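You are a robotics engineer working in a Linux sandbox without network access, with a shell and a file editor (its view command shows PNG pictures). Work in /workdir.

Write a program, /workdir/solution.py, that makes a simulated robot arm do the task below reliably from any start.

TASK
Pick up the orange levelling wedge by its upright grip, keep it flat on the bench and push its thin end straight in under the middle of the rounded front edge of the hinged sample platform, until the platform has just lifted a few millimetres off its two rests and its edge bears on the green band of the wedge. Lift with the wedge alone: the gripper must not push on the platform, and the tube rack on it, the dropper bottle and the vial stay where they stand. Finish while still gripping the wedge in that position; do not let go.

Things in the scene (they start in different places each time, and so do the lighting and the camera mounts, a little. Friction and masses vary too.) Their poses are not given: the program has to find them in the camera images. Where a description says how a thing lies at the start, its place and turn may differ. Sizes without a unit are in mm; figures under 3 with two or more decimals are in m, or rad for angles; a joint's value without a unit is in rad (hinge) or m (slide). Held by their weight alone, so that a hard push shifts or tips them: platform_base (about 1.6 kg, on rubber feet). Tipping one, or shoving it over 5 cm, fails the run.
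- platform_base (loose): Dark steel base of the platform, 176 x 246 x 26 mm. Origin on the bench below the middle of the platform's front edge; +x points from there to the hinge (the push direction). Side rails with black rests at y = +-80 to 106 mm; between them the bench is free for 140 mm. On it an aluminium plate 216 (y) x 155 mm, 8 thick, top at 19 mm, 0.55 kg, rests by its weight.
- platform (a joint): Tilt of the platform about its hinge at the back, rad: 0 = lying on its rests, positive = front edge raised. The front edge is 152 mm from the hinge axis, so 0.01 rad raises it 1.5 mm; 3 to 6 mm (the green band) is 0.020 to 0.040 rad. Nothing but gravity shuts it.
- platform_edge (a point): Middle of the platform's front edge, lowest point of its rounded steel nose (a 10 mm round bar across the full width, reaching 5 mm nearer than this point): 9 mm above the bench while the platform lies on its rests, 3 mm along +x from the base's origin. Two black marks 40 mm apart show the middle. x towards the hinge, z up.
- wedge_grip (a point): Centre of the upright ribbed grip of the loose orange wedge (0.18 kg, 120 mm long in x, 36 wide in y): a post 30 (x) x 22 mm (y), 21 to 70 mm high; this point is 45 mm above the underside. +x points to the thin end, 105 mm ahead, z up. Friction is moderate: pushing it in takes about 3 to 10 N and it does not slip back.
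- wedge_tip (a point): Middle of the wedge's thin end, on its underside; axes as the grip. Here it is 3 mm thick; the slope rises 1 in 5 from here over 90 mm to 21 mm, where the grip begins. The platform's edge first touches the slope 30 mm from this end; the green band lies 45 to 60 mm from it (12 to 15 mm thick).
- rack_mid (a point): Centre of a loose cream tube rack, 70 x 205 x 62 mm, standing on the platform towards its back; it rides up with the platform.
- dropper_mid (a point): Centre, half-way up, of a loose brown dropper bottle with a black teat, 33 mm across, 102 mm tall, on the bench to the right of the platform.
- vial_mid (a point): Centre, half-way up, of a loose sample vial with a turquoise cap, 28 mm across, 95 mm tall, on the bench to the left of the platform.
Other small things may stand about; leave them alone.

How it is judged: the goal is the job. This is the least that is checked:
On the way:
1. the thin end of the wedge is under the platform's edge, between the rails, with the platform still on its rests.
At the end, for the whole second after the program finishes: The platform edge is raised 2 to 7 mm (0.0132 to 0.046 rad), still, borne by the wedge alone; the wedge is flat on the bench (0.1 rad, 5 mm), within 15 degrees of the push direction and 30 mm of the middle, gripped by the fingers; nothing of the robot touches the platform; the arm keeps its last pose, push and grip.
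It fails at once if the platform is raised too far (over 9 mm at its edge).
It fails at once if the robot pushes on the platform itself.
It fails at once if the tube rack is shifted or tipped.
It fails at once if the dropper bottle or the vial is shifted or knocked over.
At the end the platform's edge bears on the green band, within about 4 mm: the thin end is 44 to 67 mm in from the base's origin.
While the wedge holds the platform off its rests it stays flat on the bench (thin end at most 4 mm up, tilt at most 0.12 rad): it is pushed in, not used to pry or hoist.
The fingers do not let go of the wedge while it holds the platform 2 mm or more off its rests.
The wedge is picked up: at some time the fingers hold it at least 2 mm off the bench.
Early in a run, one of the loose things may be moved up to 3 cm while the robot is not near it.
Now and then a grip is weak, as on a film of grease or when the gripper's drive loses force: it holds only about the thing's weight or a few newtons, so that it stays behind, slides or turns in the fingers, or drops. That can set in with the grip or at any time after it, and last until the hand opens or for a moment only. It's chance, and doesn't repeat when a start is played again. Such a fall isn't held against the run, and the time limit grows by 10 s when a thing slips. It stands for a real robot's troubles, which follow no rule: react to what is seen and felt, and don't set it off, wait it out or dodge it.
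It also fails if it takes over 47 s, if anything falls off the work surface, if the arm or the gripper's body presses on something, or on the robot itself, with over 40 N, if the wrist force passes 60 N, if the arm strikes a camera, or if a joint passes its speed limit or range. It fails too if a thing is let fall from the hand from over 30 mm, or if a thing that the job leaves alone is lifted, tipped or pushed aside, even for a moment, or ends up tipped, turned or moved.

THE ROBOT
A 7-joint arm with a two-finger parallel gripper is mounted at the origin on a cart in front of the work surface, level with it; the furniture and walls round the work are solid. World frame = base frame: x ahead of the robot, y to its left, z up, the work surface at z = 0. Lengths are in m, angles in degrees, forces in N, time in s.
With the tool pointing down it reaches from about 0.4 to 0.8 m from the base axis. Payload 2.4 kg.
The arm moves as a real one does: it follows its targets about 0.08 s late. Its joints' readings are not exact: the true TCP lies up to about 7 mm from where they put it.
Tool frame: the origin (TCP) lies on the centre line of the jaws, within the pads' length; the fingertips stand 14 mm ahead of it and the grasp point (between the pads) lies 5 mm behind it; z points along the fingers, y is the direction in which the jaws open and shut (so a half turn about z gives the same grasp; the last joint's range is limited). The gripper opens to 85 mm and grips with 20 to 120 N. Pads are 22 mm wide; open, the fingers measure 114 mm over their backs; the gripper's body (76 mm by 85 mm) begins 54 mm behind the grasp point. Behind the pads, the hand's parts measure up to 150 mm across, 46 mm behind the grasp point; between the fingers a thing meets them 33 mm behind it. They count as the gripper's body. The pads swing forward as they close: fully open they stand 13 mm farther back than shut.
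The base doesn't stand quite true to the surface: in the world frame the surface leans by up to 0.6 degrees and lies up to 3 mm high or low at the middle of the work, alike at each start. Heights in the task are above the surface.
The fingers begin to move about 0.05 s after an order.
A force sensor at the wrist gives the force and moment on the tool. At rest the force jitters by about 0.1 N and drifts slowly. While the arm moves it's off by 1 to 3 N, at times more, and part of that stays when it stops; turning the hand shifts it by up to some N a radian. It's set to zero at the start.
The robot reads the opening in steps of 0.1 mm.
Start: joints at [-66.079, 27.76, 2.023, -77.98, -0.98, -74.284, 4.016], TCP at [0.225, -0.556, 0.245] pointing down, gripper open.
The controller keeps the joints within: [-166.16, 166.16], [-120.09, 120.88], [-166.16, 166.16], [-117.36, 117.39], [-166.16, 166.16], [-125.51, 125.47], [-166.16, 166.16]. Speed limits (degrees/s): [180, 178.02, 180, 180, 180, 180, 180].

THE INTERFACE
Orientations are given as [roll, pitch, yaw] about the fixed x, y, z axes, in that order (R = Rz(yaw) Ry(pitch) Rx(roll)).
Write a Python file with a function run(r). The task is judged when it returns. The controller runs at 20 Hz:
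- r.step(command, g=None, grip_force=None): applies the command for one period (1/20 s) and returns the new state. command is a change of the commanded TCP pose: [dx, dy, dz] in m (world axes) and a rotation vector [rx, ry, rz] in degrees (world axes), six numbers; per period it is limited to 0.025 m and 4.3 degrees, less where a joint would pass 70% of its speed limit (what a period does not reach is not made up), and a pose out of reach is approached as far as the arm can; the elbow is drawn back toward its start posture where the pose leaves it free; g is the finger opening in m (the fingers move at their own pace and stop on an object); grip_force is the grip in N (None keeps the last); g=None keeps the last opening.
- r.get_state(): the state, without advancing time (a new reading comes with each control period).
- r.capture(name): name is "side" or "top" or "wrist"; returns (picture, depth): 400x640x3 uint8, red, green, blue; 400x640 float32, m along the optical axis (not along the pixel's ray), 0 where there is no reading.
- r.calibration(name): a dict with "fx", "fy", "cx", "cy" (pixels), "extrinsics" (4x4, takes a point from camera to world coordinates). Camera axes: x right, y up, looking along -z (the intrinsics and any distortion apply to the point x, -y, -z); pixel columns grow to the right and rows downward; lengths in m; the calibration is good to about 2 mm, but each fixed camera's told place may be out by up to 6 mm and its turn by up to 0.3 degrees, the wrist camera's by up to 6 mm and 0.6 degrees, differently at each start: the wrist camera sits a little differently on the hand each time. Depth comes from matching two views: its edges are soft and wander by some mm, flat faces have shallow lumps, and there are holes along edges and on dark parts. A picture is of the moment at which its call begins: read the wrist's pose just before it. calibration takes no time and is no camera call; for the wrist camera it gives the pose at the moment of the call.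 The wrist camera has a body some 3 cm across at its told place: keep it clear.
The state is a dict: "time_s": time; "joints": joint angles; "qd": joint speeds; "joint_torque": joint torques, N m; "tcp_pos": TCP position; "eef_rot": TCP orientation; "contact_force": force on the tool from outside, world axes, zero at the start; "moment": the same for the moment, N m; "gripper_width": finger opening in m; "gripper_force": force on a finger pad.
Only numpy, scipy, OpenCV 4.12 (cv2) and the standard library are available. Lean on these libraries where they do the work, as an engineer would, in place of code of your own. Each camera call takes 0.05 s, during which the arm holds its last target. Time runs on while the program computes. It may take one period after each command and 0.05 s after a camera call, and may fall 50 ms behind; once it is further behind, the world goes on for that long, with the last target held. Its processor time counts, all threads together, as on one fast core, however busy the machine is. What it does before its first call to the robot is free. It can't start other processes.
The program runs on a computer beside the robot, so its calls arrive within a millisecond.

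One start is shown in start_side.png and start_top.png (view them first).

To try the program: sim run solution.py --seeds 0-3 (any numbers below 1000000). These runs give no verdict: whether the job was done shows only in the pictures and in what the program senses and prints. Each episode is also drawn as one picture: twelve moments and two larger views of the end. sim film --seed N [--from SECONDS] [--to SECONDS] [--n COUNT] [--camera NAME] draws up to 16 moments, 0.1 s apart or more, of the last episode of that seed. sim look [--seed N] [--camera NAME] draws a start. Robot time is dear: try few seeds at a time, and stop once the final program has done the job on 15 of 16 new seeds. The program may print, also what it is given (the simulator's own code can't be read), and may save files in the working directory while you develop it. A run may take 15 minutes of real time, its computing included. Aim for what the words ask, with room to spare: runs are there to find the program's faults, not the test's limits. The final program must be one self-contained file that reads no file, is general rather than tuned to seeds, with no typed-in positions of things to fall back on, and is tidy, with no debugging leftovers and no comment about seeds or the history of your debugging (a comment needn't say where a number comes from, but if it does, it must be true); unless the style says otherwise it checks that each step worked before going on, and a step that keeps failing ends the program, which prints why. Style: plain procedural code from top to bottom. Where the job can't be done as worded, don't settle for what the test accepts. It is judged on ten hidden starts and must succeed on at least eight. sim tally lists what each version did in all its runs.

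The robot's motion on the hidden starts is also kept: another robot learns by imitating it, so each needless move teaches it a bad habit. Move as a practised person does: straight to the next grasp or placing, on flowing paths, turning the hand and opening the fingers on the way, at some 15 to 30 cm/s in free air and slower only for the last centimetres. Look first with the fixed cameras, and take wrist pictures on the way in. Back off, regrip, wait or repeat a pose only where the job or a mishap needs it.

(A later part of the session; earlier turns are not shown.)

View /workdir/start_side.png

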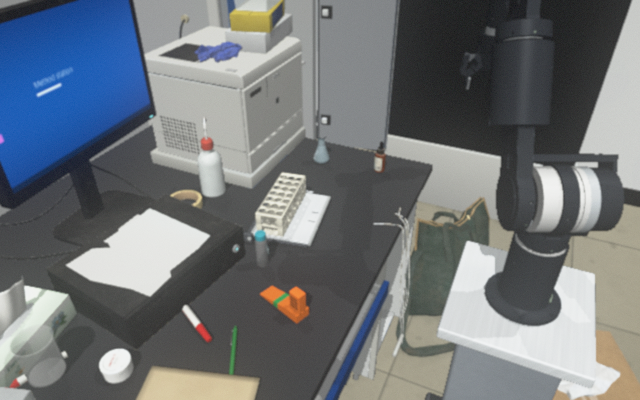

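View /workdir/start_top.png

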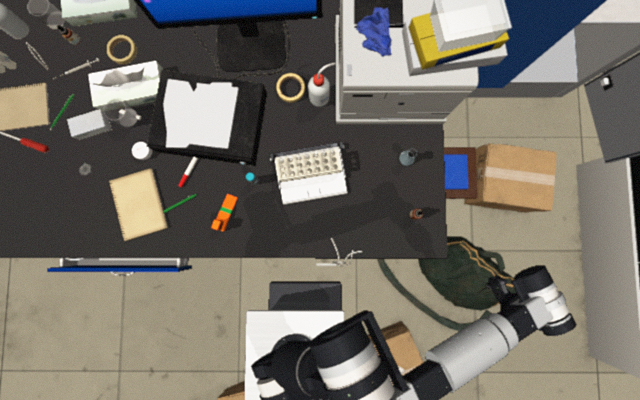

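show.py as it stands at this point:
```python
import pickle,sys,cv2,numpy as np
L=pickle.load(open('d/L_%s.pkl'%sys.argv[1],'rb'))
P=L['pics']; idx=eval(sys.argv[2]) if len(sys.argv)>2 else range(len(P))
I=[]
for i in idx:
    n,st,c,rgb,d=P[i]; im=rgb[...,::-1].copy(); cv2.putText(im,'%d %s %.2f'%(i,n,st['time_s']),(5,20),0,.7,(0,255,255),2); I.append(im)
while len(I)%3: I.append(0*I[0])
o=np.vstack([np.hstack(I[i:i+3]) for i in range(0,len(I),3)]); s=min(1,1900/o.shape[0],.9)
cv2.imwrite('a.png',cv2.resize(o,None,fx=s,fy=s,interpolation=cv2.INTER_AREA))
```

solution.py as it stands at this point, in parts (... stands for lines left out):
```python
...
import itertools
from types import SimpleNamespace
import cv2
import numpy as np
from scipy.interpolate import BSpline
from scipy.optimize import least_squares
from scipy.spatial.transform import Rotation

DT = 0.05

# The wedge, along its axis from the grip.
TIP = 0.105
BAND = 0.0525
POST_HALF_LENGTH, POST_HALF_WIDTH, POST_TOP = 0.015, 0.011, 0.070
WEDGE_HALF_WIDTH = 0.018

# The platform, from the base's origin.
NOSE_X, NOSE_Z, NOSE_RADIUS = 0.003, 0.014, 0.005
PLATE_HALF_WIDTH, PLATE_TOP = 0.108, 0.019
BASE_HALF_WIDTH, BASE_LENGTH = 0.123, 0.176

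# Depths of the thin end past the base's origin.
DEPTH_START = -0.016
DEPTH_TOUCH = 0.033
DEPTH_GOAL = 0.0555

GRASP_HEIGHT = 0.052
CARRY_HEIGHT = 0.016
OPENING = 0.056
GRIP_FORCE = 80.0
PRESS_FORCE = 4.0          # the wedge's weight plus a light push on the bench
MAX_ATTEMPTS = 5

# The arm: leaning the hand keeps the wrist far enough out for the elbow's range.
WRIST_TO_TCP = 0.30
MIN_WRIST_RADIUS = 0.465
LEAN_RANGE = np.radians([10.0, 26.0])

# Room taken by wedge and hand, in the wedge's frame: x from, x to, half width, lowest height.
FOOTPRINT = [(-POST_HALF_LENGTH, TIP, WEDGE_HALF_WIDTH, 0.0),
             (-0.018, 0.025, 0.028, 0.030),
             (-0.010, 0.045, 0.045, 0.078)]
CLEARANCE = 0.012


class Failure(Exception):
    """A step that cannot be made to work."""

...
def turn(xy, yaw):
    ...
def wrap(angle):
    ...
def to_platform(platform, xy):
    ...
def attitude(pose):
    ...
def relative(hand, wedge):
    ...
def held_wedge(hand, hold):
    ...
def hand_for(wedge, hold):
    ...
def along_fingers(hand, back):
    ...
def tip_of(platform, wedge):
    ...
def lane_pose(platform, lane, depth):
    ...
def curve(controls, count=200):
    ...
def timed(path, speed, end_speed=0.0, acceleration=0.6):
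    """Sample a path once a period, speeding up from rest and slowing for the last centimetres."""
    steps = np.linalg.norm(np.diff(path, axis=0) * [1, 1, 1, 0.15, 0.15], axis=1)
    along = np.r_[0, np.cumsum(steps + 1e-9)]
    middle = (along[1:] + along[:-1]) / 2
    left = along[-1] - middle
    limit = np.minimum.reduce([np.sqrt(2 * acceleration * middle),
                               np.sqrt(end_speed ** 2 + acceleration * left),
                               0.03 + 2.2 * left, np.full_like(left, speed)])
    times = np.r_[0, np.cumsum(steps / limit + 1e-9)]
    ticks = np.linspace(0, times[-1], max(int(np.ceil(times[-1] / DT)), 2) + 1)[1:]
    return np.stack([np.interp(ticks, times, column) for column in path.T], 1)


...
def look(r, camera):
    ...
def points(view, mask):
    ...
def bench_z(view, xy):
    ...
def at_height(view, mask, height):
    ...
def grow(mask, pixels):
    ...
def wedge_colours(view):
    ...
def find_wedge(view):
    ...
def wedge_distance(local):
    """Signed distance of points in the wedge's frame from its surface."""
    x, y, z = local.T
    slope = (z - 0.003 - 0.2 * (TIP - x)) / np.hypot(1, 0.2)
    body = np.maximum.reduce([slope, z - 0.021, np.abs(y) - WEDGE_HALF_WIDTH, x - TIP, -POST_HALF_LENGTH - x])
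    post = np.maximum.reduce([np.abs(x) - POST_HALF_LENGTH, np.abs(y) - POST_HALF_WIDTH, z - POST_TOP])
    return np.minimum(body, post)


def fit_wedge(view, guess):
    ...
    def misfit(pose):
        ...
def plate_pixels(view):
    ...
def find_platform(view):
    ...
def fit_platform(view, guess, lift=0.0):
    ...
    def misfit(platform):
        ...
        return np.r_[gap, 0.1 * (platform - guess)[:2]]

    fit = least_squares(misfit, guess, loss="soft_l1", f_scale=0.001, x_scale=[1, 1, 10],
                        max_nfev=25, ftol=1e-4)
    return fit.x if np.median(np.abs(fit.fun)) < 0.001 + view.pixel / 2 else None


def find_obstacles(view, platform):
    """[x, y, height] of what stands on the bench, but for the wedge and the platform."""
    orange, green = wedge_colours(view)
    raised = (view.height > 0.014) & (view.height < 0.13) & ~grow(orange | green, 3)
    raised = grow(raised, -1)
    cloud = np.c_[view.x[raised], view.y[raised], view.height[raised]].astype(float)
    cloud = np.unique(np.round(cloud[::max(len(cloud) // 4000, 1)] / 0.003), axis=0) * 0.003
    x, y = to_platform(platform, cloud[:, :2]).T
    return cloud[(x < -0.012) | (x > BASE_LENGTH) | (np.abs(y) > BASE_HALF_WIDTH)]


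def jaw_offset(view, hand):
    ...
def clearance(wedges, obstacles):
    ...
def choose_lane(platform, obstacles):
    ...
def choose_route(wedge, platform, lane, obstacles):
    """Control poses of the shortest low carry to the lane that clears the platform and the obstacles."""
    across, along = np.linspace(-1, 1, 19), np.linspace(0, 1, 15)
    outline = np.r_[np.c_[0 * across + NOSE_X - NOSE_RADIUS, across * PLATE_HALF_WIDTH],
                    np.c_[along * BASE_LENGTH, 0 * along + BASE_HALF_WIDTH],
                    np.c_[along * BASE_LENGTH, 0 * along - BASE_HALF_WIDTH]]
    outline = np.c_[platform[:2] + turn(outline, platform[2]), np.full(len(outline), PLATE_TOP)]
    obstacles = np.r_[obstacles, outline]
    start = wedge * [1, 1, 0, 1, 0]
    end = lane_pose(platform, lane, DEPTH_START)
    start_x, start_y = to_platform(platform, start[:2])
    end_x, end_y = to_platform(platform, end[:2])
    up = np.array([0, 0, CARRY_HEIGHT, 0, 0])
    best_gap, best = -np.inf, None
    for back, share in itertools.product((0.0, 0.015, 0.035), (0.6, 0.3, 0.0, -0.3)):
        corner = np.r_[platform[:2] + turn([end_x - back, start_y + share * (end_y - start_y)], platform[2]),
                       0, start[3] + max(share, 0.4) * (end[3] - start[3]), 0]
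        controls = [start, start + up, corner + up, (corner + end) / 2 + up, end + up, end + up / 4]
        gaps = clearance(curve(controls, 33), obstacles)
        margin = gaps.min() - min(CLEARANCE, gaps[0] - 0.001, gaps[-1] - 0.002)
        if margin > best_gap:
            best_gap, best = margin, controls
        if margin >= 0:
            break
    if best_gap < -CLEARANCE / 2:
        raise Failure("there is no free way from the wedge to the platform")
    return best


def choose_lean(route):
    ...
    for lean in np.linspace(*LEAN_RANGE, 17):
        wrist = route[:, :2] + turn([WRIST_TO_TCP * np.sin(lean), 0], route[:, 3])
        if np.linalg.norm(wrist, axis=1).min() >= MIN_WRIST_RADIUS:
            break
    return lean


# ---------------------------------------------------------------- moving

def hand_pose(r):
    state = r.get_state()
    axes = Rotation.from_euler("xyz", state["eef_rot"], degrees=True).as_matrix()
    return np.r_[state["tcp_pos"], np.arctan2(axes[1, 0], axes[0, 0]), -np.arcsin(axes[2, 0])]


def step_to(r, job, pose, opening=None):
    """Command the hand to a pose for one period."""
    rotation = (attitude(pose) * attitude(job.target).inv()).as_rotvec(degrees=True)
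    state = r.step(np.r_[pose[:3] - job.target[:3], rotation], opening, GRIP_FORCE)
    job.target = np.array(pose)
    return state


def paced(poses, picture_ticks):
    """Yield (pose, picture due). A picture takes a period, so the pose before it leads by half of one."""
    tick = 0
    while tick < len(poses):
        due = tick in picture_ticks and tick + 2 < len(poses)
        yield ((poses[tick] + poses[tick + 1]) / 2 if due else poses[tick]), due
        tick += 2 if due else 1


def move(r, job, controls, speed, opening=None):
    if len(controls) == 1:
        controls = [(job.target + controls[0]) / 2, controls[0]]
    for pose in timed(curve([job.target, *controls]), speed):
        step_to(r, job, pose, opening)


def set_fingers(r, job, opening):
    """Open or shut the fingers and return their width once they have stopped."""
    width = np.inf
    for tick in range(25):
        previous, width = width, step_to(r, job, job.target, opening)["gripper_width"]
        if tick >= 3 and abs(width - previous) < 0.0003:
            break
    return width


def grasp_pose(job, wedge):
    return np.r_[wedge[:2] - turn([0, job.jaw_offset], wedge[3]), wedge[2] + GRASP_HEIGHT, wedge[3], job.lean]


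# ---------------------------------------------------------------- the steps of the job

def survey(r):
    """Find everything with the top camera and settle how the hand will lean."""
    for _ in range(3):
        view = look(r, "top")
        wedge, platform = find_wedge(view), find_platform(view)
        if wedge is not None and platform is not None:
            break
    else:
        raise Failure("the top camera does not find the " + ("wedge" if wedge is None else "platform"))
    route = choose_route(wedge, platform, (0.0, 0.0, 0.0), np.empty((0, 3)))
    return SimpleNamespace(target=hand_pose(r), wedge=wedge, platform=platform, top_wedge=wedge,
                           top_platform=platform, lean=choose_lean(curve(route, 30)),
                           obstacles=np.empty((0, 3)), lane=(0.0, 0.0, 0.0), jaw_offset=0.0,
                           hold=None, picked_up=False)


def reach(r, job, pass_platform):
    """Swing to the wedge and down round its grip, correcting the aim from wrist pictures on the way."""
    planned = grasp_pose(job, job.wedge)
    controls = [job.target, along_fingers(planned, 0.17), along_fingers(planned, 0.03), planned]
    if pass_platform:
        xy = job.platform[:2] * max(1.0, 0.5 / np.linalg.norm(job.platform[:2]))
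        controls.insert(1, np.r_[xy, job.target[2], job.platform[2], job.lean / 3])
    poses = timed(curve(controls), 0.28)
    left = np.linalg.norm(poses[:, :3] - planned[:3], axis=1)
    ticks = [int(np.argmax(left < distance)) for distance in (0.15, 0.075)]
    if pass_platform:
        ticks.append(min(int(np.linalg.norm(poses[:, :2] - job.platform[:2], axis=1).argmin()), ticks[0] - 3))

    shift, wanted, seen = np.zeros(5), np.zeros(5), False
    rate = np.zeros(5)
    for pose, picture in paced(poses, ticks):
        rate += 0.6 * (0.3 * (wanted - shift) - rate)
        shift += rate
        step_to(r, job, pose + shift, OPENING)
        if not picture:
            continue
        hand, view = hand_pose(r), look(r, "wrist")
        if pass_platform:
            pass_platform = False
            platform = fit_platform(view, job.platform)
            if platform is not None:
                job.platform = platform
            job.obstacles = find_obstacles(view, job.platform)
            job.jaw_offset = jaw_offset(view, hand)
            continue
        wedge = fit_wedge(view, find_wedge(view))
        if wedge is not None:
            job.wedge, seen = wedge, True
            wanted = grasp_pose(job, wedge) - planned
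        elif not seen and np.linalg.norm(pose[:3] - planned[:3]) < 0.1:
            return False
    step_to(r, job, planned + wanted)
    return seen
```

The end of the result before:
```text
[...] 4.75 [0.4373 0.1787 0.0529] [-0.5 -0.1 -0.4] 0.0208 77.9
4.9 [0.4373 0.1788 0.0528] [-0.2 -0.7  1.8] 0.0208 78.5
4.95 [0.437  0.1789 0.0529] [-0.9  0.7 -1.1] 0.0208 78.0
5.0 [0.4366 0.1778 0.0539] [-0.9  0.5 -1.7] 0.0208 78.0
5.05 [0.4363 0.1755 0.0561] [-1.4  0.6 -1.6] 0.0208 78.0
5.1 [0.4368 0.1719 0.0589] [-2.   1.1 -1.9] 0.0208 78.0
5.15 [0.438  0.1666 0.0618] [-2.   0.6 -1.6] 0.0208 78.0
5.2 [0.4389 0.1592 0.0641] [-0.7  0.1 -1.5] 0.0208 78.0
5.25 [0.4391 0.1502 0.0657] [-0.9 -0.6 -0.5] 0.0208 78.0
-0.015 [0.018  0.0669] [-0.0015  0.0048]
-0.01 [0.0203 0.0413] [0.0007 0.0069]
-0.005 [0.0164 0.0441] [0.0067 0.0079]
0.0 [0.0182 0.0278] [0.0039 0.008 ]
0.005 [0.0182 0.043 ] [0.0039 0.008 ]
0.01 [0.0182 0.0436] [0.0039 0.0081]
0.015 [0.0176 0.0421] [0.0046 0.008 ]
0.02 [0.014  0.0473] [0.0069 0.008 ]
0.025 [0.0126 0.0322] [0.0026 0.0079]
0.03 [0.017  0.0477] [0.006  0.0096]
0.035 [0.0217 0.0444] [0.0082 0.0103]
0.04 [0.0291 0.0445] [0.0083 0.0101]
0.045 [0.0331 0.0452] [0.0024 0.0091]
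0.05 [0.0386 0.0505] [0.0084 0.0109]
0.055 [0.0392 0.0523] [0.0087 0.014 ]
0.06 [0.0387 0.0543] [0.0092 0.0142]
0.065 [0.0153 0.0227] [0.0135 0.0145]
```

```bash
cd /workdir; python3 - <<'E'
s=open('solution.py').read()
s=s[:s.index("# ---------------------------------------------------------------- moving")]
s=s.replace('''DEPTH_TOUCH = 0.033
DEPTH_GOAL = 0.0555
''','''DEPTH_TOUCH = 0.033        # the slope meets the platform's edge
DEPTH_FREE = 0.038         # up to here the edge is at most 1 mm up and the fingers may open
DEPTH_GOAL = 0.0555        # the edge bears on the middle of the band
''')
s=s.replace('''GRIP_FORCE = 80.0
PRESS_FORCE = 4.0          # the wedge's weight plus a light push on the bench
''','''GRIP_FORCE = 60.0
PRESS_FORCE = 1.5          # of the hand on the wedge, to keep it flat on the bench
BUMP_FORCE = 14.0
''')
s=s.replace('''WEDGE_HALF_WIDTH = 0.018
''','''WEDGE_HALF_WIDTH = 0.018
WEDGE_CENTRE_OF_MASS = 0.020
WEDGE_WEIGHT = 1.8
SLOPE = 0.2
''')
s=s.replace("0.003 - 0.2 * (TIP - x)) / np.hypot(1, 0.2)","0.003 - SLOPE * (TIP - x)) / np.hypot(1, SLOPE)")
s=s.replace('''             (-0.010, 0.045, 0.045, 0.078)]''','''             (-0.010, 0.045, 0.045, 0.078),
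             (-0.010, 0.060, 0.075, 0.088)]''')
s=s.replace("[1, 1, 1, 0.15, 0.15]","[1, 1, 1, 0.22, 0.22]")
s=s.replace('''        controls = [start, start + up, corner + up, (corner + end) / 2 + up, end + up, end + up / 4]
        gaps = clearance(curve(controls, 33), obstacles)''','''        controls = [start, start + up, start + (corner - start) / 4 + up, corner + up,
                    (corner + end) / 2 + up, end + up, end + up / 12]
        gaps = clearance(curve(controls, 41), obstacles)''')
s=s.replace('''def find_obstacles(''','''def edge_lift(view, platform):
    """How far the front of the plate stands above its height on the rests."""
    plate = plate_pixels(view)[1]
    x, y = to_platform(platform, points(view, plate)[:, :2]).T
    front = (np.abs(x - 0.012) < 0.006) & (np.abs(y) < 0.08)
    return np.median(view.height[plate][front]) - PLATE_TOP if front.sum() > 50 else None


def bench_outline(view):
    """Convex outline of the largest stretch of bare bench."""
    bare = grow((np.abs(view.height) < 0.008) & (view.hsv[..., 2] < 160), -1)
    _, labels, stats, _ = cv2.connectedComponentsWithStats(bare.astype(np.uint8))
    largest = labels == 1 + stats[1:, cv2.CC_STAT_AREA].argmax()
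    return cv2.convexHull(points(view, largest & ~grow(largest, -1))[:, :2].astype(np.float32))


def find_obstacles(''')
s+='''# ---------------------------------------------------------------- moving

def hand_pose(r):
    state = r.get_state()
    axes = Rotation.from_euler("xyz", state["eef_rot"], degrees=True).as_matrix()
    return np.r_[state["tcp_pos"], np.arctan2(axes[1, 0], axes[0, 0]), -np.arcsin(axes[2, 0])]


def step_to(r, job, pose, opening=None):
    """Command the hand towards a pose for one period, within the controller's step limits."""
    change = pose - job.target
    excess = max(1.0, np.linalg.norm(change[:3]) / 0.0245, np.degrees(np.linalg.norm(change[3:])) / 4.2)
    pose = job.target + change / excess
    rotation = (attitude(pose) * attitude(job.target).inv()).as_rotvec(degrees=True)
    state = r.step(np.r_[pose[:3] - job.target[:3], rotation], opening, GRIP_FORCE)
    job.target = pose
    return state


def paced(poses, picture_ticks):
    """Yield (pose, picture due). A picture takes a period, so the pose before it leads by half of one."""
    tick = 0
    while tick < len(poses):
        due = tick in picture_ticks and tick + 2 < len(poses)
        yield ((poses[tick] + poses[tick + 1]) / 2 if due else poses[tick]), due
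        tick += 2 if due else 1


def move(r, job, pose, speed, max_force=BUMP_FORCE):
    """Go straight to a pose; stop and return False if the force grows by more than max_force."""
    before = r.get_state()["contact_force"]
    for between in timed(np.linspace(job.target, pose, 50), speed):
        force = step_to(r, job, between)["contact_force"]
        if np.linalg.norm(force - before) > max_force and np.dot(force - before, pose[:3] - job.target[:3]) < 0:
            return False
    return True


def slide(r, job, distance):
    """Move the hand level along the wedge's axis."""
    return move(r, job, job.target + np.r_[turn([distance, 0], job.target[3]), 0, 0, 0], 0.05)


def set_fingers(r, job, opening):
    """Open or shut the fingers and return the state once they have stopped."""
    state = r.get_state()
    for tick in range(25):
        width, state = state["gripper_width"], step_to(r, job, job.target, opening)
        if (tick >= 2 or state["gripper_force"] > GRIP_FORCE / 2) and abs(state["gripper_width"] - width) < 0.0003:
            break
    return state


def on_grip(state):
    return abs(state["gripper_width"] - 2 * POST_HALF_WIDTH) < 0.005


def grasp_pose(job, wedge):
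    return np.r_[wedge[:2] - turn([0, job.jaw_offset], wedge[3]), wedge[2] + GRASP_HEIGHT, wedge[3], job.lean]


def watch_wedge(r, job):
    """Update the wedge's pose from a wrist picture; return the view and its slip in the fingers (or None)."""
    hand, view = hand_pose(r), look(r, "wrist")
    wedge = fit_wedge(view, held_wedge(hand, job.hold))
    if wedge is None:
        wedge = fit_wedge(view, find_wedge(view))
    if wedge is None:
        return view, None
    job.wedge, job.wedge_height = wedge, wedge[2] - bench_z(view, wedge[:2])
    job.rest_z = hand[2] - job.wedge_height
    return view, relative(hand, wedge) - job.hold


def slipped(slip, limit=0.004):
    return slip is None or np.linalg.norm(slip[:3]) > limit or abs(slip[4]) > np.radians(2.5)


def in_lane(job):
    """Whether the wedge stands where it can be pushed straight in."""
    depth = tip_of(job.platform, job.wedge)[0]
    error = job.wedge - lane_pose(job.platform, job.lane, depth)
    return depth > DEPTH_START - 0.012 and np.linalg.norm(error[:2]) < 0.018 and abs(wrap(error[3])) < np.radians(6)


# ---------------------------------------------------------------- the steps of the job
# A step returns None when it has worked and otherwise says what went wrong.

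def survey(r):
    """Find everything with the top camera and settle how the hand will lean."""
    for _ in range(3):
        view = look(r, "top")
        wedge, platform = find_wedge(view), find_platform(view)
        if wedge is not None and platform is not None:
            break
    else:
        raise Failure("the top camera does not find the " + ("wedge" if wedge is None else "platform"))
    lane = (0.0, 0.0, 0.0)
    route = choose_route(wedge, platform, lane, np.empty((0, 3)))
    # Things near the platform are mapped by the wrist camera on the way past it.
    obstacles = find_obstacles(view, platform)
    obstacles = obstacles[np.linalg.norm(obstacles[:, :2] - platform[:2], axis=1) > 0.22]
    return SimpleNamespace(
        target=hand_pose(r), lean=choose_lean(curve(route, 30)), jaw_offset=0.0,
        wedge=wedge, wedge_height=0.0, platform=platform, top_platform=platform,
        obstacles=obstacles, bench=bench_outline(view), lane=lane, route=route,
        hold=None,          # the wedge relative to the hand when it was gripped
        rest_z=None,        # height of the TCP at which the held wedge stands on the bench
        free_force=None,    # upward force reading when the hand bears nothing
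        picked_up=False)


def reach(r, job, pass_platform=False):
    """Swing to the wedge and down round its grip, correcting the aim from wrist pictures on the way."""
    planned = grasp_pose(job, job.wedge)
    controls = [job.target, along_fingers(planned, 0.17 if pass_platform else 0.11),
                along_fingers(planned, 0.03), planned]
    if pass_platform:
        xy = job.platform[:2] * max(1.0, 0.5 / np.linalg.norm(job.platform[:2]))
        controls.insert(1, np.r_[xy, job.target[2], job.platform[2], job.lean / 3])
    poses = timed(curve(controls), 0.28, end_speed=0.03)
    left = np.linalg.norm(poses[:, :3] - planned[:3], axis=1)
    ticks = [int(np.argmax(left < distance)) for distance in (0.16, 0.075)]
    if pass_platform:
        ticks.append(min(int(np.linalg.norm(poses[:, :2] - job.platform[:2], axis=1).argmin()), ticks[0] - 3))

    shift, rate, wanted = np.zeros(5), np.zeros(5), None
    before = r.get_state()["contact_force"]
    for pose, picture in paced(poses, ticks):
        if wanted is not None:
            rate += 0.6 * (0.22 * (wanted - shift) - rate)
            shift += rate
        elif np.linalg.norm(pose[:3] - planned[:3]) < 0.05:
            return "the wrist camera does not see the wedge"
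        if np.linalg.norm(step_to(r, job, pose + shift, OPENING)["contact_force"] - before) > BUMP_FORCE:
            return "the hand touched something on its way to the wedge"
        if not picture:
            continue
        hand, view = hand_pose(r), look(r, "wrist")
        if pass_platform:
            pass_platform = False
            platform = fit_platform(view, job.platform)
            if platform is not None:
                job.platform = platform
            job.obstacles = np.r_[job.obstacles, find_obstacles(view, job.platform)]
            job.jaw_offset = jaw_offset(view, hand)
        else:
            wedge = fit_wedge(view, find_wedge(view))
            if wedge is not None:
                job.wedge, wanted = wedge, grasp_pose(job, wedge) - planned
    return None


def follow_platform(r, job):
    """Notice from above if the platform has been moved since the wrist camera passed over it."""
    now = fit_platform(look(r, "top"), job.top_platform)
    if now is None:
        return
    weights = np.array([1, 1, PLATE_HALF_WIDTH])
    moved, to_old, to_new = [np.linalg.norm(change * weights) for change in
                             (now - job.top_platform, job.platform - job.top_platform, job.platform - now)]
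    if moved > 0.005:
        if to_old < to_new:
            job.platform = job.platform + now - job.top_platform
        job.top_platform = now


def grip(r, job):
    """Shut the fingers on the grip, planning the carry while they close, and note how the wedge sits."""
    job.free_force = step_to(r, job, job.target, 0.0)["contact_force"][2]
    if not job.picked_up:
        follow_platform(r, job)
        job.lane = choose_lane(job.platform, job.obstacles)
    if not on_grip(set_fingers(r, job, 0.0)):
        return "the fingers did not close on the grip"
    job.hold = relative(hand_pose(r), job.wedge)
    slip = watch_wedge(r, job)[1]
    if slip is None or abs(job.wedge[4]) > np.radians(3):
        return "the wedge does not stand flat between the fingers"
    job.hold += slip
    job.hold[3] = 0.0       # the pads square the wedge to the hand
    return None


def carry(r, job):
    """Lift the wedge a little and bring it to just above the bench in front of the platform's middle."""
    depth, offset = tip_of(job.platform, job.wedge)
    if depth > DEPTH_START / 2 and abs(offset) < PLATE_HALF_WIDTH:
        slide(r, job, DEPTH_START - depth)
        if slipped(watch_wedge(r, job)[1]):
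            return "the wedge slipped as it was drawn out from under the platform"
    wedge = held_wedge(job.target, job.hold)
    route = curve(choose_route(wedge, job.platform, job.lane, job.obstacles))
    poses = timed(hand_for(route, np.r_[job.hold[:2], -job.target[2], 0, -job.lean]), 0.22, end_speed=0.02)

    start_z, rise, wanted_rise = job.target[2], 0.0, 0.0
    level_z, forces = job.rest_z, []
    before = r.get_state()["contact_force"]
    for pose, picture in paced(poses, range(len(poses) - 9, 4, -8)):
        rise += 0.3 * (wanted_rise - rise)
        state = step_to(r, job, pose + [0, 0, rise, 0, 0])
        forces.append(state["contact_force"][2])
        if not on_grip(state):
            return "the wedge slipped out of the fingers"
        if np.linalg.norm(state["contact_force"] - before) > BUMP_FORCE and len(forces) > 3:
            return "the wedge touched something on its way to the platform"
        if picture:
            if slipped(watch_wedge(r, job)[1]):
                return "the wedge slipped in the fingers while it was carried"
            job.picked_up |= job.wedge_height > 0.004
            wanted_rise = job.rest_z - level_z
    job.free_force = np.median(forces[-8:]) + WEDGE_WEIGHT
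    return None if job.picked_up else "the wedge did not come off the bench"


def push(r, job):
    """Set the wedge down and slide it in, lightly pressed on the bench, watching it and the platform's edge."""
    frame = job.platform
    hold = np.r_[job.hold[:2], 0, 0, -job.lean]
    depth = tip_of(frame, held_wedge(job.target, job.hold))[0]
    offset = job.target - hand_for(lane_pose(frame, job.lane, depth), hold)
    z, speed, landed = job.target[2], 0.0, False
    lead = 0.0              # how much deeper the wedge is seen to be than the hand's place implies
    before = r.get_state()["contact_force"]
    state = r.get_state()
    for tick in range(200):
        press = state["contact_force"][2] - job.free_force
        landed |= press > 0 or z < job.rest_z - 0.003
        z += np.clip(2e-5 * (press - PRESS_FORCE), -2e-4, 3e-4) if landed else -3e-4
        z = np.clip(z, job.rest_z - 0.004, job.rest_z + 0.003)

        left = DEPTH_GOAL - lead - depth
        if left < 0.0003:
            return None
        wanted_speed = 0.05 if depth + lead < DEPTH_TOUCH - 0.004 else 0.028
        if not landed:
            wanted_speed = 0.02 if depth + lead < DEPTH_START / 2 else 0.0
        speed = min(speed + np.clip(wanted_speed - speed, -0.01, 0.01), 0.006 + 5 * left)
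        depth += min(left, speed * DT * (1.5 if tick % 4 in (0, 3) else 1))
        offset *= 0.92
        pose = hand_for(lane_pose(frame, job.lane, depth), hold) + offset
        pose[2] = z
        state = step_to(r, job, pose)
        if not on_grip(state):
            return "the wedge slipped out of the fingers"
        if np.linalg.norm((state["contact_force"] - before)[:2]) > BUMP_FORCE:
            return "the wedge meets too much resistance"
        if tick % 4 != 3:
            continue

        implied = tip_of(frame, held_wedge(hand_pose(r), job.hold))[0]
        view, slip = watch_wedge(r, job)
        platform = fit_platform(view, job.platform, SLOPE * max(tip_of(job.platform, job.wedge)[0] - DEPTH_TOUCH, 0))
        if platform is not None:
            job.platform = platform
        elif implied > DEPTH_TOUCH - 0.002:
            return "the wrist camera does not see the platform's edge"
        seen = tip_of(job.platform, job.wedge)[0]
        lead = seen - implied
        if slipped(slip, 0.004 if seen < DEPTH_FREE else 0.009):
            return "the wedge slipped in the fingers while it was pushed"
        if not in_lane(job):
            return "the wedge is not in line with the middle of the platform"
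    return "the wedge does not go in"


def check(r, job):
    """Make sure that the wedge lies flat in the fingers with the lifted edge on its band."""
    for _ in range(3):
        state = step_to(r, job, job.target)
    view, slip = watch_wedge(r, job)
    platform = fit_platform(view, job.platform, SLOPE * (DEPTH_GOAL - DEPTH_TOUCH))
    lift = None if platform is None else edge_lift(view, platform)
    if slip is None or lift is None:
        return "the wrist camera does not see the wedge under the platform's edge"
    job.platform = platform
    depth, offset = tip_of(platform, job.wedge)
    report = (f"thin end {depth * 1000:.1f} mm in and {offset * 1000:.1f} mm off the middle, "
              f"skew {np.degrees(wrap(job.wedge[3] - platform[2])):.1f} deg, edge {lift * 1000:.1f} mm up")
    if not on_grip(state) or job.wedge_height > 0.002 or abs(job.wedge[4]) > np.radians(3):
        return "the wedge is not gripped flat on the bench: " + report
    if abs(depth - DEPTH_GOAL) > 0.005 or not 0.0025 < lift < 0.0065:
        return "the edge does not bear on the band: " + report
    print(f"Done at {state['time_s']:.1f} s: {report}.")
    return None


def put_down(r, job):
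    """Make it safe to open the fingers; False if the wedge still bears the platform."""
    if job.hold is None or not on_grip(r.get_state()):
        return True
    watch_wedge(r, job)
    if job.wedge_height > 0.002:
        move(r, job, job.target - [0, 0, job.wedge_height, 0, 0], 0.05, max_force=5.0)
    depth, offset = tip_of(job.platform, job.wedge)
    if depth > DEPTH_FREE and abs(offset) < PLATE_HALF_WIDTH:
        # A sliding grip may first run back along the post, so the stroke allows for that.
        ahead = -relative(job.target, job.wedge)[0]
        slide(r, job, -min(depth - DEPTH_TOUCH + max(ahead, 0), ahead + 0.022))
        watch_wedge(r, job)
        return tip_of(job.platform, job.wedge)[0] <= DEPTH_FREE
    centre = job.wedge[:2] + turn([WEDGE_CENTRE_OF_MASS, 0], job.wedge[3])
    overhang = 0.015 - cv2.pointPolygonTest(job.bench, centre.tolist(), True)
    if overhang > 0:
        slide(r, job, overhang)
    return True


def reach_again(r, job):
    """Open the fingers and bring them round the grip anew, rising only if it is not between them."""
    set_fingers(r, job, OPENING)
    job.hold = None
    view = look(r, "wrist")
    wedge = fit_wedge(view, find_wedge(view))
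    if wedge is not None:
        ahead, aside, _, skew, _ = relative(job.target, wedge)
        if abs(ahead) < 0.05 and abs(aside) < 0.010 and abs(skew) < np.radians(15):
            job.wedge = wedge
            if move(r, job, grasp_pose(job, wedge), 0.1):
                return None
    if job.target[2] < 0.13:
        move(r, job, job.target + [0, 0, 0.14 - job.target[2], 0, 0], 0.2)
    for camera in ("wrist", "top", "side"):
        wedge = find_wedge(look(r, camera))
        if wedge is not None:
            job.wedge = wedge
            return reach(r, job)
    raise Failure("no camera finds the wedge standing on the bench")


def run(r):
    try:
        job = survey(r)
        trouble = reach(r, job, pass_platform=True) or grip(r, job)
        for _ in range(MAX_ATTEMPTS):
            if not trouble and not (job.picked_up and in_lane(job)):
                trouble = carry(r, job)
            trouble = trouble or push(r, job) or check(r, job)
            if not trouble:
                return
            print(f"At {r.get_state()['time_s']:.1f} s {trouble}.")
            if put_down(r, job):
                trouble = reach_again(r, job) or grip(r, job)
            else:
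                # The fingers must stay shut under the load: push on with the hold as it now is.
                job.hold[:3] = relative(hand_pose(r), job.wedge)[:3]
                trouble = None
        raise Failure(f"the job did not succeed in {MAX_ATTEMPTS} attempts")
    except Failure as failure:
        print(f"Stopped: {failure}.")
'''
s=s.replace("start_z, rise, wanted_rise = job.target[2], 0.0, 0.0","rise, wanted_rise = 0.0, 0.0").replace("lane=lane, route=route,","lane=lane,")
open('solution.py','w').write(s)
E
cat solution.py wrap.py > dev.py; sim run dev.py --seeds 1,2,7,14
```

```text
seed 1: ran (11.05 s)
  peaks (forces smoothed over 0.04 s; joint_speed as a share of its limit): {'wrist_N': 6.36, 'joint_speed': 0.2}
  printed:
    log 0fca19
    Done at 9.7 s: thin end 55.9 mm in and 4.5 mm off the middle, skew 0.2 deg, edge 4.4 mm up.
seed 2: ran (13.75 s)
  peaks (forces smoothed over 0.04 s; joint_speed as a share of its limit): {'wrist_N': 10.12, 'joint_speed': 0.19}
  printed:
    log 1550e1
    At 4.0 s the wrist camera does not see the wedge.
    At 5.5 s the wrist camera does not see the wedge.
    At 7.0 s the wrist camera does not see the wedge.
    At 8.4 s the wrist camera does not see the wedge.
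    At 9.8 s the wrist camera does not see the wedge.
    Stopped: the job did not succeed in 5 attempts.
seed 7: ran (17.35 s)
  peaks (forces smoothed over 0.04 s; joint_speed as a share of its limit): {'wrist_N': 6.09, 'joint_speed': 0.21}
  printed:
    log ad74ba
    At 5.5 s the wedge slipped in the fingers while it was carried.
    At 9.6 s the wedge is not in line with the middle of the platform.
    At 12.2 s the wedge is not in line with the middle of the platform.
    Done at 16.0 s: thin end 55.7 mm in and 8.3 mm off the middle, skew -6.9 deg, edge 5.1 mm up.
seed 14: ran (12.05 s)
  peaks (forces smoothed over 0.04 s; joint_speed as a share of its limit): {'wrist_N': 5.81, 'joint_speed': 0.19}
  printed:
    log 514ef9
    Done at 10.7 s: thin end 55.9 mm in and 5.6 mm off the middle, skew -0.4 deg, edge 4.5 mm up.
seed 1 drawn, picture: /workdir/pics/film_14_1.png
seed 2 drawn, picture: /workdir/pics/film_14_2.png
seed 7 drawn, picture: /workdir/pics/film_14_7.png
seed 14 drawn, picture: /workdir/pics/film_14_14.png
4 run
```

```bash
cd /workdir; export OMP_NUM_THREADS=1 OPENBLAS_NUM_THREADS=1; python3 show.py 1550e1 "range(6)"; cp a.png b.png; python3 show.py ad74ba "range(0,24)"; sed -i '/^for c,g,s in/,$d' t5.py;  python3 t5.py 1550e1 | head -5; python3 t5.py ad74ba
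```

View /workdir/b.png

View /workdir/a.png

```text
0 top [ 0.4019  0.323  -0.0002 -0.1651  0.    ] [ 0.4794 -0.0836 -0.2086]
1 2.25 None [ 0.4703 -0.0778 -0.1973] None 0.0194 [-0.0068 -0.0031  0.0015] 63.0 [9. 4. 9.]
2 3.6 None None None None [-0.0091 -0.0055  0.0042] 81.0 [ 8. 13.  3.]
3 3.95 None None None None [-0.0094 -0.006   0.0046] 84.0 [ 7. 16.  3.]
4 4.2 [ 0.4008  0.3362 -0.0013 -0.0458  0.0077] None (array([-0.0455,  0.4081]), np.float64(0.0)) None [-0.0091 -0.0062  0.0044] 85.0 [ 8. 16.  3.]
0 top [0.4404 0.1961 0.0005 0.3248 0.    ] [ 0.4942 -0.2989 -0.0146]
1 1.7 None [ 0.4932 -0.2897 -0.0113] None 0.0193 [-0.0089  0.0032  0.0068] 68.0 [10.  3. 12.]
2 3.35 [0.4205 0.1957 0.001  0.3384 0.0107] None (array([0.0205, 0.5205]), np.float64(-0.0003)) None [-0.0135 -0.0015  0.0073] 102.0 [10. 14.  2.]
3 3.75 [0.4209 0.1954 0.0005 0.3446 0.013 ] None (array([0.0206, 0.5209]), np.float64(-0.0001)) None [-0.0141 -0.0027  0.0071] 106.0 [ 6. 12.  3.]
4 top None [ 0.4942 -0.2988 -0.0145]
5 4.95 [ 0.4226  0.1954 -0.0003  0.3304  0.0107] None (array([0.0229, 0.5195]), np.float64(-0.0002)) None [-0.0139 -0.003   0.0063] 119.0 [ 7. 19.  3.]
6 5.45 [0.4181 0.1629 0.0013 0.2786 0.0139] None (array([0.0204, 0.4818]), np.float64(0.0013)) None [-0.0136 -0.0021  0.0061] 112.0 [11. 18.  4.]
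7 5.5 [0.4152 0.1505 0.0012 0.2498 0.0176] None (array([0.0184, 0.4665]), np.float64(0.0012)) None [-0.0135 -0.0021  0.0059] 112.0 [6. 6. 2.]
8 5.6 [0.4127 0.1398 0.0013 0.2249 0.0191] None (array([0.0167, 0.4532]), np.float64(0.0012)) None [-0.0136 -0.002   0.006 ] 111.0 [6. 6. 2.]
9 top None [ 0.4942 -0.2988 -0.0144]
10 6.45 None None None None [-0.0134 -0.0018  0.0058] 113.0 [ 8. 16.  3.]
11 7.05 None None None None [-0.0129 -0.0006  0.0055] 110.0 [ 8. 19.  6.]
12 7.45 None None None None [-0.0123  0.001   0.0054] 109.0 [ 8. 12.  3.]
13 7.85 None None None None [-0.0115  0.0027  0.0054] 103.0 [ 6. 12.  4.]
14 8.25 None None None None [-0.0099  0.0044  0.0055] 104.0 [ 8. 14.  5.]
15 8.65 [ 0.3837 -0.1993  0.0153 -0.4567  0.012 ] None (array([-0.0158,  0.044 ]), np.float64(0.0141)) None [-0.0092  0.0056  0.0058] 103.0 [ 7. 19.  7.]
16 9.25 [ 0.387  -0.2171  0.0011 -0.4812  0.0095] None (array([-0.0134,  0.0239]), np.float64(-0.0)) None [-0.0089  0.006   0.0058] 106.0 [10.  7.  3.]
17 9.5 [ 0.394  -0.2247  0.001  -0.4589  0.0088] [ 0.4866 -0.2872 -0.1499] (array([-0.0009,  0.0161]), np.float64(-0.0001)) None [-0.0089  0.0058  0.0059] 108.0 [6. 6. 7.]
18 9.55 [ 0.3963 -0.2276  0.0009 -0.4382  0.0097] [ 0.4915 -0.288  -0.0999] (array([-0.0017,  0.0157]), np.float64(-0.0001)) None [-0.0085  0.0056  0.0057] 108.0 [ 7. 10.  7.]
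19 9.65 [ 0.3982 -0.2295  0.0009 -0.4283  0.008 ] [ 0.4925 -0.288  -0.0918] (array([-0.0002,  0.015 ]), np.float64(-0.0002)) None [-0.0087  0.0056  0.0058] 109.0 [9. 9. 8.]
20 10.25 [ 0.3985 -0.2296  0.0009 -0.4424  0.0066] [ 0.4937 -0.2881 -0.0775] (array([-0.0013,  0.0135]), np.float64(-0.0002)) None [-0.0086  0.0057  0.0058] 109.0 [11. 11. 12.]
21 10.85 [ 0.3806 -0.2203  0.0017 -0.4408  0.0085] None (array([-0.0198,  0.0215]), np.float64(0.0005)) None [-0.0088  0.0054  0.0057] 105.0 [ 8. 18.  5.]
22 11.55 [ 0.3824 -0.2027  0.0189 -0.5918  0.004 ] None (array([-0.0261,  0.0249]), np.float64(0.0176)) None [-0.0084  0.0062  0.0058] 105.0 [7. 7. 3.]
23 12.15 [ 0.3913 -0.1995  0.0015 -0.6223  0.0097] [ 0.5005 -0.29    0.0262] (array([-0.0231,  0.0299]), np.float64(0.0004)) None [-0.0084  0.0065  0.0057] 107.0 [ 7. 10. 10.]
24 12.2 [ 0.3926 -0.2014  0.0013 -0.6194  0.0072] [ 0.4996 -0.29    0.0188] (array([-0.021 ,  0.0281]), np.float64(0.0002)) None [-0.0082  0.0066  0.0057] 107.0 [10.  8.  8.]
25 12.3 [ 0.3937 -0.2025  0.0014 -0.617   0.0083] [ 0.4996 -0.2901  0.0186] (array([-0.0198,  0.0272]), np.float64(0.0003)) None [-0.0083  0.0063  0.0057] 108.0 [ 9. 11. 10.]
26 12.85 [ 0.3943 -0.202   0.0012 -0.6129  0.0095] [ 0.4993 -0.2901  0.0149] (array([-0.0187,  0.028 ]), np.float64(0.0)) None [-0.0077  0.0063  0.0054] 108.0 [11. 12.  5.]
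27 13.45 [ 0.3901 -0.2147  0.0181 -0.4915  0.0089] [ 0.4962 -0.2896 -0.0093] (array([-0.0138,  0.0252]), np.float64(0.0168)) None [-0.0088  0.006   0.006 ] 104.0 [6. 7. 6.]
28 14.05 [ 0.3911 -0.2211  0.001  -0.4423  0.0076] [ 0.4891 -0.2883 -0.0989] (array([-0.0053,  0.0219]), np.float64(-0.0002)) None [-0.009   0.0056  0.006 ] 108.0 [7. 8. 7.]
29 14.3 [ 0.3983 -0.2292  0.001  -0.4124  0.0098] [ 0.4922 -0.2882 -0.0873] (array([0.0008, 0.017 ]), np.float64(-0.0002)) None [-0.0091  0.0054  0.006 ] 109.0 [ 7. 13.  7.]
30 14.55 [ 0.4085 -0.2404  0.0009 -0.3422  0.007 ] [ 0.4952 -0.2881 -0.057 ] (array([0.0115, 0.0132]), np.float64(-0.0002)) 0.0193 [-0.0092  0.0054  0.0062] 110.0 [ 9. 14.  8.]
31 14.8 [ 0.4195 -0.2486  0.0009 -0.3024  0.009 ] [ 0.4949 -0.2883 -0.0451] (array([0.0245, 0.0095]), np.float64(-0.0002)) 0.0193 [-0.009   0.005   0.0061] 111.0 [6. 6. 5.]
32 15.05 [ 0.4286 -0.2558  0.0009 -0.2444  0.0055] [ 0.4954 -0.2881 -0.035 ] (array([0.0349, 0.0081]), np.float64(-0.0002)) 0.0204 [-0.009   0.0049  0.0062] 98.0 [6. 8. 6.]
33 15.3 [ 0.4352 -0.2595  0.001  -0.2256  0.0092] [ 0.4955 -0.2879 -0.0388] (array([0.0419, 0.0066]), np.float64(-0.0001)) 0.0218 [-0.0095  0.0046  0.0064] 74.0 [7. 8. 8.]
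34 15.55 [ 0.4416 -0.2632  0.0009 -0.1954  0.0083] [ 0.4954 -0.2882 -0.0367] (array([0.0491, 0.0064]), np.float64(-0.0002)) 0.0229 [-0.0089  0.0045  0.0062] 71.0 [10. 13.  8.]
35 15.8 [ 0.4472 -0.2654  0.0008 -0.1686  0.0025] [ 0.4954 -0.2885 -0.0393] (array([0.055 , 0.0076]), np.float64(-0.0002)) 0.0239 [-0.0092  0.0045  0.0063] 68.0 [6. 6. 5.]
36 16.0 [ 0.4479 -0.2657  0.0008 -0.1603  0.005 ] [ 0.4956 -0.2886 -0.0399] (array([0.0557, 0.0083]), np.float64(-0.0002)) 0.0241 [-0.0091  0.0044  0.0062] 68.0 [6. 7. 6.]
```

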